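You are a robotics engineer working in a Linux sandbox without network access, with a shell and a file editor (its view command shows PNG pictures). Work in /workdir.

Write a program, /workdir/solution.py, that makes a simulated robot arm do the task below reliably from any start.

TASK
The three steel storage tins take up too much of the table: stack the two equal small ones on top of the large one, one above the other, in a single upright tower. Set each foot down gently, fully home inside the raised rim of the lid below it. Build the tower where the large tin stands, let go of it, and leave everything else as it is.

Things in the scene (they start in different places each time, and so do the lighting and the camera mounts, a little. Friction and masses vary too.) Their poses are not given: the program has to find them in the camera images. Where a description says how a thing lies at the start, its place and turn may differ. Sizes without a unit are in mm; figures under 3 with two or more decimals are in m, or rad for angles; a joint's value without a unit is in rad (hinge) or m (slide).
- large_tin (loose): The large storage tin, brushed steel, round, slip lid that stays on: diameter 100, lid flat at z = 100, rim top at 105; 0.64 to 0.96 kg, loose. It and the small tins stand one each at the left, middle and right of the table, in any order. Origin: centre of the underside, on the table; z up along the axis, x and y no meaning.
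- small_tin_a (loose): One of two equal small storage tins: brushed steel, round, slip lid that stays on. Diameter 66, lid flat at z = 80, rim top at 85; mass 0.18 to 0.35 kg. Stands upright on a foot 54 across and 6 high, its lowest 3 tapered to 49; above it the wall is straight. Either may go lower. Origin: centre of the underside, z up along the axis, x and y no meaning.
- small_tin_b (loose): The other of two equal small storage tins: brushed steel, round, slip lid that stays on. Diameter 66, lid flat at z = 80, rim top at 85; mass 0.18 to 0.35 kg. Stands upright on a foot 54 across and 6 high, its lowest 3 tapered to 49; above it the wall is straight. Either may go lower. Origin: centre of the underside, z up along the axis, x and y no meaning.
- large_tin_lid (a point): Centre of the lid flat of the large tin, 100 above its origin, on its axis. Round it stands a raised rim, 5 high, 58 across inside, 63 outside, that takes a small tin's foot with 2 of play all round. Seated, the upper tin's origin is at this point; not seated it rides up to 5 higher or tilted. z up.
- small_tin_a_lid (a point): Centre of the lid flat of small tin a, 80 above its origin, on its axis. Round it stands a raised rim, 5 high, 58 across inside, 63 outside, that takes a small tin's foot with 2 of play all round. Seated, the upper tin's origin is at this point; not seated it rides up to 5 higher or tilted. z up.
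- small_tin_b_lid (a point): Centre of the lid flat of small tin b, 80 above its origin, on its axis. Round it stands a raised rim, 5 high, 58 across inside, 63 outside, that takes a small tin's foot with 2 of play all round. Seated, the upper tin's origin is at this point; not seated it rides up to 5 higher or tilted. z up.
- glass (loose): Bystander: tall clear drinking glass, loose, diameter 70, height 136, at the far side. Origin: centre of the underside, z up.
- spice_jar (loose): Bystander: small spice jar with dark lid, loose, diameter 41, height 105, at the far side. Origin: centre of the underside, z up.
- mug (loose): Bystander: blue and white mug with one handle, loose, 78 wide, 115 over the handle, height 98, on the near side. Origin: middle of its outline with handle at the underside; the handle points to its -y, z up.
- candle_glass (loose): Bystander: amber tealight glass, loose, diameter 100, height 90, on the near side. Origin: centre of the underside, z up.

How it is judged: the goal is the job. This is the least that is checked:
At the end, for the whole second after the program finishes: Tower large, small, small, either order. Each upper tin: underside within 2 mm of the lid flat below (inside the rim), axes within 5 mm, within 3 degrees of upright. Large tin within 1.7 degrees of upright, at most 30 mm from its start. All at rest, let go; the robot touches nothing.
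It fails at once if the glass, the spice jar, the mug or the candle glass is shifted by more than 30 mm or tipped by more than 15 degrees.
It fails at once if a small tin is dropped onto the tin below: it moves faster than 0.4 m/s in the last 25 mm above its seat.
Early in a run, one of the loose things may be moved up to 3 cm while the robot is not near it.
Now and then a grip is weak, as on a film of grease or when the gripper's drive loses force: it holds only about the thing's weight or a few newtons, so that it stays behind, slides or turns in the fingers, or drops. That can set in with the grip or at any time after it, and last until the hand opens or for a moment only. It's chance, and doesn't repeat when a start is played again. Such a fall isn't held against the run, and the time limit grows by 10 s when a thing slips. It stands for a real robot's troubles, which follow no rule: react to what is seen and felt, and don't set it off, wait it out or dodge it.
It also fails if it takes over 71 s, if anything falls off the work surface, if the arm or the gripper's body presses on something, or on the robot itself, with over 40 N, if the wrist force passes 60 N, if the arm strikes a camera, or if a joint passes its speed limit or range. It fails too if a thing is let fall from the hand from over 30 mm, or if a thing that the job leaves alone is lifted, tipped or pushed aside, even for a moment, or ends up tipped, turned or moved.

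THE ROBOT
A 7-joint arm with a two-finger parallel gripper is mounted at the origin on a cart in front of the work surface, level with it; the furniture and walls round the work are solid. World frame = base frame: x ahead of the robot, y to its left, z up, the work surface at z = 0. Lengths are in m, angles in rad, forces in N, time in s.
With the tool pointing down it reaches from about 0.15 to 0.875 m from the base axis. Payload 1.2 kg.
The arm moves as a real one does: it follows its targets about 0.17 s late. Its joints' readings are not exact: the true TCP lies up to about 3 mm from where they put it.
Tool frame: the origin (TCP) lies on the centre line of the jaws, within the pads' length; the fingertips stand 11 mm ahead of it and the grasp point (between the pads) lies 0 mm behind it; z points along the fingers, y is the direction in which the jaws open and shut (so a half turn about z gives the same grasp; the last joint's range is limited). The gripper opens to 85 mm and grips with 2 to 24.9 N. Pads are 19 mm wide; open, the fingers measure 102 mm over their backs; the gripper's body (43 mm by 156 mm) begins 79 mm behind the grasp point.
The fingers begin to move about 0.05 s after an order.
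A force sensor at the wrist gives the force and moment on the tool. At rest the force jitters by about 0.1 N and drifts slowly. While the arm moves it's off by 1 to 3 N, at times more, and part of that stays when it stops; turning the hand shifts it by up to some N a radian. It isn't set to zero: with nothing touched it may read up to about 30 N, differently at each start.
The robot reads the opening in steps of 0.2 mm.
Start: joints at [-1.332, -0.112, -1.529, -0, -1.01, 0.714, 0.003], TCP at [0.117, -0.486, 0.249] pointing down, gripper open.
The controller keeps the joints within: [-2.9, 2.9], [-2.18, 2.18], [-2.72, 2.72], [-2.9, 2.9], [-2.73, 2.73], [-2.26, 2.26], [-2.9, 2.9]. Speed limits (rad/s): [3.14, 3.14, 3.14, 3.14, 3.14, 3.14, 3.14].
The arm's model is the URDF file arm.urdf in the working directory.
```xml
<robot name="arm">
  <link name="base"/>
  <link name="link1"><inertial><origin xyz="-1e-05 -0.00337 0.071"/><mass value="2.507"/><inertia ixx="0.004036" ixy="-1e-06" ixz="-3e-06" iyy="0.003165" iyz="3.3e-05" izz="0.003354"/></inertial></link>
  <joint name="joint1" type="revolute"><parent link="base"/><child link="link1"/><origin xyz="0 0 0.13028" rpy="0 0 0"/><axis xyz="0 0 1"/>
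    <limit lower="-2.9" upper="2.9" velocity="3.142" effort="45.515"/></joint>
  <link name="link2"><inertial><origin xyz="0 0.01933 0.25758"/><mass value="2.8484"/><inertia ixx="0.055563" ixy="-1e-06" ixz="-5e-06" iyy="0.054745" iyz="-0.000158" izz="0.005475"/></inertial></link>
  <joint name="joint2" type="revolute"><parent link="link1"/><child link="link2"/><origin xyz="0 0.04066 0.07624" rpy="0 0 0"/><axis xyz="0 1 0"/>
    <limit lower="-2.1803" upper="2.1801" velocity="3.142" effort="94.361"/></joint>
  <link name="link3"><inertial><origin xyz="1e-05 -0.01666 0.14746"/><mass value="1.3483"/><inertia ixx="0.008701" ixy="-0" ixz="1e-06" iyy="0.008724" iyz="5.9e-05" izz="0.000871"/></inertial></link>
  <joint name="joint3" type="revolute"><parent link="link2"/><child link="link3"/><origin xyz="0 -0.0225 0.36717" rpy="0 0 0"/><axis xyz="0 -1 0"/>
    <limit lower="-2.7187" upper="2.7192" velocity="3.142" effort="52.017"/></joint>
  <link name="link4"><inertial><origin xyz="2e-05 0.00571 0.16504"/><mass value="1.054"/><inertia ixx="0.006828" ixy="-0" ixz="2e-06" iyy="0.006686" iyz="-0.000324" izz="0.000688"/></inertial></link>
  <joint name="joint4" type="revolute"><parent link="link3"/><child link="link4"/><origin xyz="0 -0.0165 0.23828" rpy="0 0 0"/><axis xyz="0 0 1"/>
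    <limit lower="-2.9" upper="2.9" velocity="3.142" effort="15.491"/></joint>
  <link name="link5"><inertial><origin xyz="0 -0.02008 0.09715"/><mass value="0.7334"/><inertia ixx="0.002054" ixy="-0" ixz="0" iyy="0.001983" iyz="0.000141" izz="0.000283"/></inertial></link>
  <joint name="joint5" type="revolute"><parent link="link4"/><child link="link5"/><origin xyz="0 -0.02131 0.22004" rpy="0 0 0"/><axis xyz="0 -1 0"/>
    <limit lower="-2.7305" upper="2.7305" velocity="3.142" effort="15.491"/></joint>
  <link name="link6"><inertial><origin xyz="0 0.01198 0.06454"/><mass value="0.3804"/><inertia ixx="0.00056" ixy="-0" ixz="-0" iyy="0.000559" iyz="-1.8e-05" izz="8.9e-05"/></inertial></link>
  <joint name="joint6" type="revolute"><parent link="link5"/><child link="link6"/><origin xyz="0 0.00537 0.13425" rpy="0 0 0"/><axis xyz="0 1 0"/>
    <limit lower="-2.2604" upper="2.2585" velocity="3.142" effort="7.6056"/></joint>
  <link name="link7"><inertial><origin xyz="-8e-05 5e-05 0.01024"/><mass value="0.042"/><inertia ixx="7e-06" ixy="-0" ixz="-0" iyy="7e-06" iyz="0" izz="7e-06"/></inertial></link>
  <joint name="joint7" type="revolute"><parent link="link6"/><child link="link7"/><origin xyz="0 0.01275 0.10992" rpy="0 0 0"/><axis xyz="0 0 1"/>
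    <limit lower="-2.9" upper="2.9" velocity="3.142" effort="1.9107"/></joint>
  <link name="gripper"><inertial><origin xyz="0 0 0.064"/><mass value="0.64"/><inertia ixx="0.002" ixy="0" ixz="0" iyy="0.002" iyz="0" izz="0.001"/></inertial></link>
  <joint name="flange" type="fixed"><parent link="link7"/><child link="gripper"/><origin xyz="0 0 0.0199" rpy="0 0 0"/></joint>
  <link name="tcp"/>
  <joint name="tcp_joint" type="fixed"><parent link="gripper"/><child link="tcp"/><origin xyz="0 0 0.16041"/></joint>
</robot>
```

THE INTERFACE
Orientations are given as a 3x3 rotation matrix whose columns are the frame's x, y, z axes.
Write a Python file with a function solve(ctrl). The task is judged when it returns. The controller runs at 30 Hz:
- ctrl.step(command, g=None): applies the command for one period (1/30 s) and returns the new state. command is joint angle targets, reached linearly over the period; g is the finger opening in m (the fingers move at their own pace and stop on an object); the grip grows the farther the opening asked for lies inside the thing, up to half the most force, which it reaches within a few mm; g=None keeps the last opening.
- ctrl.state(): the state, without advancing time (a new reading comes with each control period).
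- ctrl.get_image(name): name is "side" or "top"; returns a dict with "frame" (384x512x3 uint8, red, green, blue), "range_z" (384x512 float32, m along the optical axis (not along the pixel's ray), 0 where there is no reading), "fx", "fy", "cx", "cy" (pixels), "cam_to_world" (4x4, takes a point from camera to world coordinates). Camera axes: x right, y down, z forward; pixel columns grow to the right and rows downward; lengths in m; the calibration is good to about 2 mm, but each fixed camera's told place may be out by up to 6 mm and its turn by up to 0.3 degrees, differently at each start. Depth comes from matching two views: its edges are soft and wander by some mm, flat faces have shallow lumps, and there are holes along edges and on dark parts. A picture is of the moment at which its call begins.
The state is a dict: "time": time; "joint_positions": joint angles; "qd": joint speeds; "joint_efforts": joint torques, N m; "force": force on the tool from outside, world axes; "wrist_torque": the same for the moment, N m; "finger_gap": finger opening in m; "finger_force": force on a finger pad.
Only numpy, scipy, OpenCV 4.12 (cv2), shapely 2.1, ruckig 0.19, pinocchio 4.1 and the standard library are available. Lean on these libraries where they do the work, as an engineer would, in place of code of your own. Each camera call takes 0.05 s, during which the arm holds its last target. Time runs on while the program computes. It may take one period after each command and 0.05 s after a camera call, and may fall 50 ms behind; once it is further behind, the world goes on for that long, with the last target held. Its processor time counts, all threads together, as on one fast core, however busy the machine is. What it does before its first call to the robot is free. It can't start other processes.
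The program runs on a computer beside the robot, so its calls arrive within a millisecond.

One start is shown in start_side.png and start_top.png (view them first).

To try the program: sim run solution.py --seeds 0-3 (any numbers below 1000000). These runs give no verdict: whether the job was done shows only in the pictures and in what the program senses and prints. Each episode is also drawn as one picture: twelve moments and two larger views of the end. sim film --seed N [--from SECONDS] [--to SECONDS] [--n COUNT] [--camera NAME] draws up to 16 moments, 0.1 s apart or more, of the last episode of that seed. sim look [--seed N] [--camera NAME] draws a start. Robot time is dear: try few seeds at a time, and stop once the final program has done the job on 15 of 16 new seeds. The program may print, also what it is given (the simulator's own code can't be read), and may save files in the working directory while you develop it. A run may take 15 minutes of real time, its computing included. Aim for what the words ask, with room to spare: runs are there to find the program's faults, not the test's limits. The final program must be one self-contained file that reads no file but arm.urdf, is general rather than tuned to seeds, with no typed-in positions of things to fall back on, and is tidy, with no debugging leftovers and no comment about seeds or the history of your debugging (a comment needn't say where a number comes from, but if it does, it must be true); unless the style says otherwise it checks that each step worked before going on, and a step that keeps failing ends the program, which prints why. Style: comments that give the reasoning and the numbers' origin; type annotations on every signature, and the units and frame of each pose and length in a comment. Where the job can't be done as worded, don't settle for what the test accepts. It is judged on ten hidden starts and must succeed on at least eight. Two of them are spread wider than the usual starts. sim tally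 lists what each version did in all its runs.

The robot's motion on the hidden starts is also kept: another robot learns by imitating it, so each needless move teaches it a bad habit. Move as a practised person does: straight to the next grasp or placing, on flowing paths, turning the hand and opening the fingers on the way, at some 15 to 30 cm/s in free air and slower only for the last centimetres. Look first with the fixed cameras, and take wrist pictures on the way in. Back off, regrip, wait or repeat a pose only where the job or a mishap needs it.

View /workdir/start_side.png

View /workdir/start_top.png

```bash
cd /workdir; ls -la; sim --help; sim run --help; sim film --help; sim look --help; nproc; python3 -V; cat arm.urdf | head -5
```

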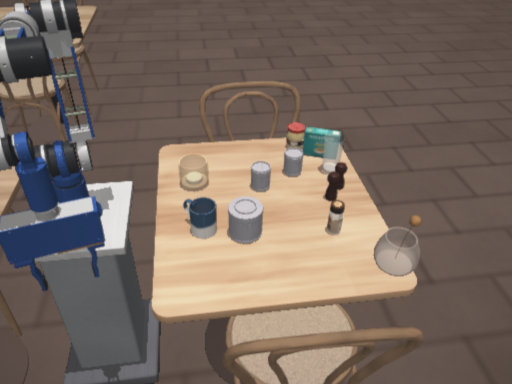

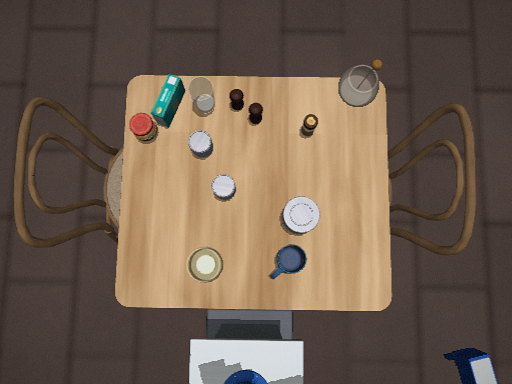

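```text
total 512
drwxr-xr-x  3 agent agent   4096 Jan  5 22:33 .
drwxr-xr-x 23 root  root    4096 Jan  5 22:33 ..
-rw-r--r--  1 agent agent   3453 Jan  1  1970 arm.urdf
drwxr-xr-x  2 agent agent   4096 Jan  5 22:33 pics
-rw-r--r--  1 agent agent 203838 Jan  1  1970 start_side.png
-rw-r--r--  1 agent agent 299773 Jan  1  1970 start_top.png
usage: sim [-h] {run,look,film,tally} ...

positional arguments:
  {run,look,film,tally}

options:
  -h, --help            show this help message and exit
usage: sim run [-h] [--seeds SEEDS] [--film] program

positional arguments:
  program

options:
  -h, --help     show this help message and exit
  --seeds SEEDS
  --film
usage: sim film [-h] [--seed SEED] [--from START] [--to STOP] [--n N]
                [--camera CAMERA]

options:
  -h, --help       show this help message and exit
  --seed SEED
  --from START
  --to STOP
  --n N
  --camera CAMERA
usage: sim look [-h] [--seed SEED] [--camera CAMERA]

options:
  -h, --help       show this help message and exit
  --seed SEED
  --camera CAMERA
4
Python 3.13.15
<robot name="arm">
  <link name="base"/>
  <link name="link1"><inertial><origin xyz="-1e-05 -0.00337 0.071"/><mass value="2.507"/><inertia ixx="0.004036" ixy="-1e-06" ixz="-3e-06" iyy="0.003165" iyz="3.3e-05" izz="0.003354"/></inertial></link>
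  <joint name="joint1" type="revolute"><parent link="base"/><child link="link1"/><origin xyz="0 0 0.13028" rpy="0 0 0"/><axis xyz="0 0 1"/>
    <limit lower="-2.9" upper="2.9" velocity="3.142" effort="45.515"/></joint>
```

```bash
cd /workdir; mkdir -p data; cat > probe.py <<'E'
import numpy as np, pickle, time, glob
def solve(ctrl):
    out={'s':ctrl.state()}
    for n in ('top','side'):
        out[n]=[ctrl.get_image(n) for _ in range(2)]
    k=int(out['top'][0]['frame'].sum())%100000
    pickle.dump(out,open(f'/workdir/data/p{k}.pkl','wb'))
    print(k,out['s'],ctrl.state()['time'])
    for n in ('top','side'): print({a:b for a,b in out[n][0].items() if a not in('frame','range_z')})
E
sim run probe.py --seeds 0-7; ls data pics
```

```text
seed 0: ran (1.5 s)
  peaks (forces smoothed over 0.04 s; joint_speed as a share of its limit): {'wrist_N': 0.05, 'joint_speed': 0.0}
  printed:
    41854 {'time': 0.0, 'joint_positions': array([-1.33232341, -0.10792591, -1.52945686,  0.00291188, -1.01574067,
            0.71123126,  0.00342258]), 'qd': array([-0.00315804, -0.00096757, -0.00329541,  0.00011189,  0.005508  ,
            0.00345244,  0.00066646]), 'joint_efforts': array([-1.01300282e-02, -1.27288700e+01,  1.80555660e+01, -2.95948860e-01,
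            1.26677141e+00,  2.94134889e-02,  9.69043251e-03]), 'force': array([ 3.13017525,  5.87177516, -9.82601029]), 'wrist_torque': array([ 0.19090307, -0.20343532, -0.06194222]), 'finger_force': 0.0, 'finger_gap': 0.084588} 0.2
    {'fx': 472.4065992906604, 'fy': 472.4065992906604, 'cx': 252.83823345319982, 'cy': 183.4565784968735, 'cam_to_world': array([[ 0.0026201 , -0.98797905,  0.15456561,  0.37171147],
           [-0.99999427, -0.00291969, -0.0017113 ,  0.00146382],
           [ 0.00214201, -0.15456024, -0.98798104,  1.38537594],
           [ 0.        ,  0.        ,  0.        ,  1.        ]])}
    {'fx': 434.67461079219555, 'fy': 434.67461079219555, 'cx': 256.35346060758604, 'cy': 183.9900333122719, 'cam_to_world': array([[ 0.97952223, -0.13410848,  0.1501703 ,  0.35933401],
           [-0.20040368, -0.57773346,  0.79124106, -1.0610051 ],
           [-0.01935373, -0.80513289, -0.5927786 ,  0.86270573],
           [ 0.        ,  0.        ,  0.        ,  1.        ]])}
seed 1: ran (1.5 s)
  peaks (forces smoothed over 0.04 s; joint_speed as a share of its limit): {'wrist_N': 0.05, 'joint_speed': 0.0}
  printed:
    43286 {'time': 0.0, 'joint_positions': array([-1.33232023, -0.107923  , -1.52946129,  0.00290872, -1.01573977,
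            0.71123967,  0.0034163 ]), 'qd': array([-0.0026625 ,  0.00029091,  0.00316981,  0.00304345,  0.00593337,
            0.00088022,  0.0016373 ]), 'joint_efforts': array([-8.72261230e-03, -1.27183975e+01,  1.80606005e+01, -2.83482507e-01,
            1.27610019e+00,  3.34356667e-02,  9.52646116e-03]), 'force': array([ 0.83450446, -5.70070527, -2.53654789]), 'wrist_torque': array([-0.06826484, -0.00701507, -0.01727701]), 'finger_force': 0.0, 'finger_gap': 0.084588} 0.2
    {'fx': 472.4065992906604, 'fy': 472.4065992906604, 'cx': 252.83823345319982, 'cy': 183.4565784968735, 'cam_to_world': array([[-0.01915954, -0.99129891,  0.13022823,  0.3714877 ],
           [-0.99980783,  0.01845572, -0.00660937, -0.00922677],
           [ 0.0041484 , -0.13032984, -0.99146201,  1.38089219],
           [ 0.        ,  0.        ,  0.        ,  1.        ]])}
    {'fx': 434.67461079219555, 'fy': 434.67461079219555, 'cx': 256.35346060758604, 'cy': 183.9900333122719, 'cam_to_world': array([[ 0.98341526, -0.11895997,  0.1369049 ,  0.37691631],
           [-0.18114815, -0.60706955,  0.77372599, -1.0560135 ],
           [-0.00893163, -0.78569401, -0.61855084,  0.88590829],
           [ 0.        ,  0.        ,  0.        ,  1.        ]])}
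seed 2: ran (1.5 s)
  peaks (forces smoothed over 0.04 s; joint_speed as a share of its limit): {'wrist_N': 0.05, 'joint_speed': 0.0}
  printed:
    74650 {'time': 0.0, 'joint_positions': array([-1.33231595, -0.10792289, -1.52945924,  0.00291158, -1.01574323,
            0.71124222,  0.00341842]), 'qd': array([ 0.00234308,  0.00164296,  0.00154184, -0.00235858,  0.00551505,
           -0.00084885,  0.0005898 ]), 'joint_efforts': array([-1.03189563e-02, -1.27280101e+01,  1.80449485e+01, -2.96063090e-01,
            1.26964047e+00,  3.01242433e-02, -1.63724350e-03]), 'force': array([-0.23532629, -2.08766332, -8.45981971]), 'wrist_torque': array([ 0.00023128,  0.12953348, -0.0328205 ]), 'finger_force': 0.0, 'finger_gap': 0.084588} 0.2
    {'fx': 472.4065992906604, 'fy': 472.4065992906604, 'cx': 252.83823345319982, 'cy': 183.4565784968735, 'cam_to_world': array([[-0.02914662, -0.98818679,  0.1504571 ,  0.35775963],
           [-0.99954893,  0.02990405,  0.00277364, -0.01675134],
           [-0.00724015, -0.15030839, -0.98861265,  1.40976116],
           [ 0.        ,  0.        ,  0.        ,  1.        ]])}
    {'fx': 434.67461079219555, 'fy': 434.67461079219555, 'cx': 256.35346060758604, 'cy': 183.9900333122719, 'cam_to_world': array([[ 0.98189382, -0.12156347,  0.14528194,  0.38199538],
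           [-0.18895012, -0.57382902,  0.79688023, -1.06106615],
           [-0.01350454, -0.80990282, -0.5864086 ,  0.88099536],
           [ 0.        ,  0.        ,  0.        ,  1.        ]])}
seed 3: ran (1.5 s)
  peaks (forces smoothed over 0.04 s; joint_speed as a share of its limit): {'wrist_N': 0.05, 'joint_speed': 0.0}
  printed:
    8949 {'time': 0.0, 'joint_positions': array([-1.33231903, -0.10792346, -1.52946242,  0.00291122, -1.01573549,
            0.71123799,  0.00341942]), 'qd': array([ 0.00057423,  0.00231176, -0.00115769, -0.00156959,  0.00387329,
           -0.00375386,  0.00014789]), 'joint_efforts': array([ 3.13371777e-04, -1.27235380e+01,  1.80504161e+01, -3.05627139e-01,
            1.26936820e+00,  3.62027513e-02,  1.17121189e-02]), 'force': array([2.80281658, 0.06234882, 0.40554123]), 'wrist_torque': array([ 0.00273148, -0.03747986, -0.02670874]), 'finger_force': 0.0, 'finger_gap': 0.084588} 0.2
    {'fx': 472.4065992906604, 'fy': 472.4065992906604, 'cx': 252.83823345319982, 'cy': 183.4565784968735, 'cam_to_world': array([[-0.01240043, -0.99042602,  0.13748646,  0.37300994],
           [-0.99991333,  0.01289061,  0.00267542, -0.01717746],
           [-0.00442209, -0.13744137, -0.99050003,  1.40467807],
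           [ 0.        ,  0.        ,  0.        ,  1.        ]])}
    {'fx': 434.67461079219555, 'fy': 434.67461079219555, 'cx': 256.35346060758604, 'cy': 183.9900333122719, 'cam_to_world': array([[ 0.98344826, -0.0888789 ,  0.15789257,  0.35894799],
           [-0.17960202, -0.59327568,  0.78470828, -1.06352288],
           [ 0.02392981, -0.80007781, -0.59941877,  0.87769187],
           [ 0.        ,  0.        ,  0.        ,  1.        ]])}
seed 4: ran (1.5 s)
  peaks (forces smoothed over 0.04 s; joint_speed as a share of its limit): {'wrist_N': 0.05, 'joint_speed': 0.0}
  printed:
    8783 {'time': 0.0, 'joint_positions': array([-1.33231948, -0.10792286, -1.52946014,  0.00291377, -1.01573911,
            0.71123778,  0.00341252]), 'qd': array([-0.0007491 , -0.00106896, -0.00204467,  0.00091109,  0.00517296,
           -0.00237081,  0.0001391 ]), 'joint_efforts': array([-6.56071396e-03, -1.27364856e+01,  1.80465891e+01, -2.94142554e-01,
            1.26460413e+00,  4.39110904e-02, -4.17420788e-03]), 'force': array([-7.05906835, -0.6573759 , -2.09676756]), 'wrist_torque': array([ 0.00071191,  0.22962333, -0.04993103]), 'finger_force': 0.0, 'finger_gap': 0.084588} 0.2
    {'fx': 472.4065992906604, 'fy': 472.4065992906604, 'cx': 252.83823345319982, 'cy': 183.4565784968735, 'cam_to_world': array([[-0.03264312, -0.98715888,  0.15637064,  0.37367778],
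           [-0.99945936,  0.03162619, -0.00898758, -0.01102005],
           [ 0.00392676, -0.15657948, -0.98765756,  1.37748993],
           [ 0.        ,  0.        ,  0.        ,  1.        ]])}
    {'fx': 434.67461079219555, 'fy': 434.67461079219555, 'cx': 256.35346060758604, 'cy': 183.9900333122719, 'cam_to_world': array([[ 0.9827897 , -0.09736319,  0.15698667,  0.36593344],
           [-0.18392361, -0.594953  ,  0.78243404, -1.0547431 ],
           [ 0.01721942, -0.79784167, -0.60262107,  0.88647038],
           [ 0.        ,  0.        ,  0.        ,  1.        ]])}
seed 5: ran (1.5 s)
  peaks (forces smoothed over 0.04 s; joint_speed as a share of its limit): {'wrist_N': 0.05, 'joint_speed': 0.0}
  printed:
    92462 {'time': 0.0, 'joint_positions': array([-1.33231879, -0.10792623, -1.52946097,  0.00290638, -1.01573851,
            0.71123378,  0.00341156]), 'qd': array([-1.43144540e-03, -2.56798366e-03,  5.41529323e-04,  5.90604055e-05,
            5.36698424e-03, -5.96593071e-03, -1.82562318e-03]), 'joint_efforts': array([-2.19265600e-03, -1.27390292e+01,  1.80561873e+01, -3.10447574e-01,
            1.26271434e+00,  2.75234123e-02,  1.39641058e-02]), 'force': array([ 1.2835757 , -6.88452213, -1.36785797]), 'wrist_torque': array([-0.38440009, -0.11480735,  0.226288  ]), 'finger_force': 0.0, 'finger_gap': 0.084588} 0.2
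    {'fx': 472.4065992906604, 'fy': 472.4065992906604, 'cx': 252.83823345319982, 'cy': 183.4565784968735, 'cam_to_world': array([[-1.96957398e-02, -9.86603031e-01,  1.61946094e-01,
             3.48096901e-01],
           [-9.99805522e-01,  1.92738910e-02, -4.17564955e-03,
            -1.08355185e-02],
           [ 9.98377131e-04, -1.61996842e-01, -9.86790771e-01,
             1.40749813e+00],
           [ 0.00000000e+00,  0.00000000e+00,  0.00000000e+00,
             1.00000000e+00]])}
    {'fx': 434.67461079219555, 'fy': 434.67461079219555, 'cx': 256.35346060758604, 'cy': 183.9900333122719, 'cam_to_world': array([[ 0.98594112, -0.11097867,  0.12491536,  0.38787214],
           [-0.16628975, -0.5784666 ,  0.79857631, -1.06620749],
           [-0.01636558, -0.80812136, -0.58878862,  0.87178852],
           [ 0.        ,  0.        ,  0.        ,  1.        ]])}
seed 6: ran (1.5 s)
  peaks (forces smoothed over 0.04 s; joint_speed as a share of its limit): {'wrist_N': 0.05, 'joint_speed': 0.0}
  printed:
    64661 {'time': 0.0, 'joint_positions': array([-1.33232369, -0.10792676, -1.52946108,  0.00290986, -1.01574429,
            0.71124167,  0.00341706]), 'qd': array([ 0.00045406, -0.00133424, -0.00157032,  0.00116174,  0.004563  ,
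           -0.00257784,  0.00046002]), 'joint_efforts': array([ 2.32048342e-03, -1.27189402e+01,  1.80560129e+01, -2.94070190e-01,
            1.25808680e+00,  3.54923127e-02,  2.21475844e-03]), 'force': array([-3.00542589,  7.85970221,  0.86298763]), 'wrist_torque': array([0.22395902, 0.0624107 , 0.21230176]), 'finger_force': 0.0, 'finger_gap': 0.084588} 0.2
    {'fx': 472.4065992906604, 'fy': 472.4065992906604, 'cx': 252.83823345319982, 'cy': 183.4565784968735, 'cam_to_world': array([[ 2.36925428e-02, -9.88851366e-01,  1.47008977e-01,
             3.55876958e-01],
           [-9.99718369e-01, -2.32351284e-02,  4.82815262e-03,
            -2.95591723e-02],
           [-1.35855285e-03, -1.47081966e-01, -9.89123374e-01,
             1.40839627e+00],
           [ 0.00000000e+00,  0.00000000e+00,  0.00000000e+00,
             1.00000000e+00]])}
    {'fx': 434.67461079219555, 'fy': 434.67461079219555, 'cx': 256.35346060758604, 'cy': 183.9900333122719, 'cam_to_world': array([[ 0.98314378, -0.10434077,  0.15013762,  0.36218187],
           [-0.18274124, -0.58694693,  0.78873249, -1.06606562],
           [ 0.00582586, -0.80287378, -0.59612059,  0.88692526],
           [ 0.        ,  0.        ,  0.        ,  1.        ]])}
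seed 7: ran (1.5 s)
  peaks (forces smoothed over 0.04 s; joint_speed as a share of its limit): {'wrist_N': 0.05, 'joint_speed': 0.0}
  printed:
    9980 {'time': 0.0, 'joint_positions': array([-1.33232253, -0.10792276, -1.52946176,  0.00290515, -1.01573908,
            0.71123481,  0.00341689]), 'qd': array([ 0.00038406,  0.00073332,  0.00229194, -0.0018302 ,  0.00512202,
           -0.00036626, -0.00112989]), 'joint_efforts': array([ 1.13585247e-02, -1.27352718e+01,  1.80385955e+01, -2.84378984e-01,
            1.26383413e+00,  1.81544726e-02,  1.04601399e-02]), 'force': array([ 1.66086905, -5.51139199,  0.59310572]), 'wrist_torque': array([-0.12419644, -0.02937952,  0.05231743]), 'finger_force': 0.0, 'finger_gap': 0.084588} 0.2
    {'fx': 472.4065992906604, 'fy': 472.4065992906604, 'cx': 252.83823345319982, 'cy': 183.4565784968735, 'cam_to_world': array([[-1.56502121e-02, -9.90363605e-01,  1.37604510e-01,
             3.72807675e-01],
           [-9.99559265e-01,  1.20243134e-02, -2.71420762e-02,
            -3.01154863e-04],
           [ 2.52259247e-02, -1.37968642e-01, -9.90115300e-01,
             1.37761336e+00],
           [ 0.00000000e+00,  0.00000000e+00,  0.00000000e+00,
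             1.00000000e+00]])}
    {'fx': 434.67461079219555, 'fy': 434.67461079219555, 'cx': 256.35346060758604, 'cy': 183.9900333122719, 'cam_to_world': array([[ 0.98551181, -0.08364562,  0.14754621,  0.36113371],
           [-0.16868714, -0.57386371,  0.80138948, -1.08002089],
           [ 0.0176387 , -0.81466794, -0.5796594 ,  0.85696306],
           [ 0.        ,  0.        ,  0.        ,  1.        ]])}
8 run
data:
p41854.pkl
p43286.pkl
p64661.pkl
p74650.pkl
p8783.pkl
p8949.pkl
p92462.pkl
p9980.pkl

pics:
```

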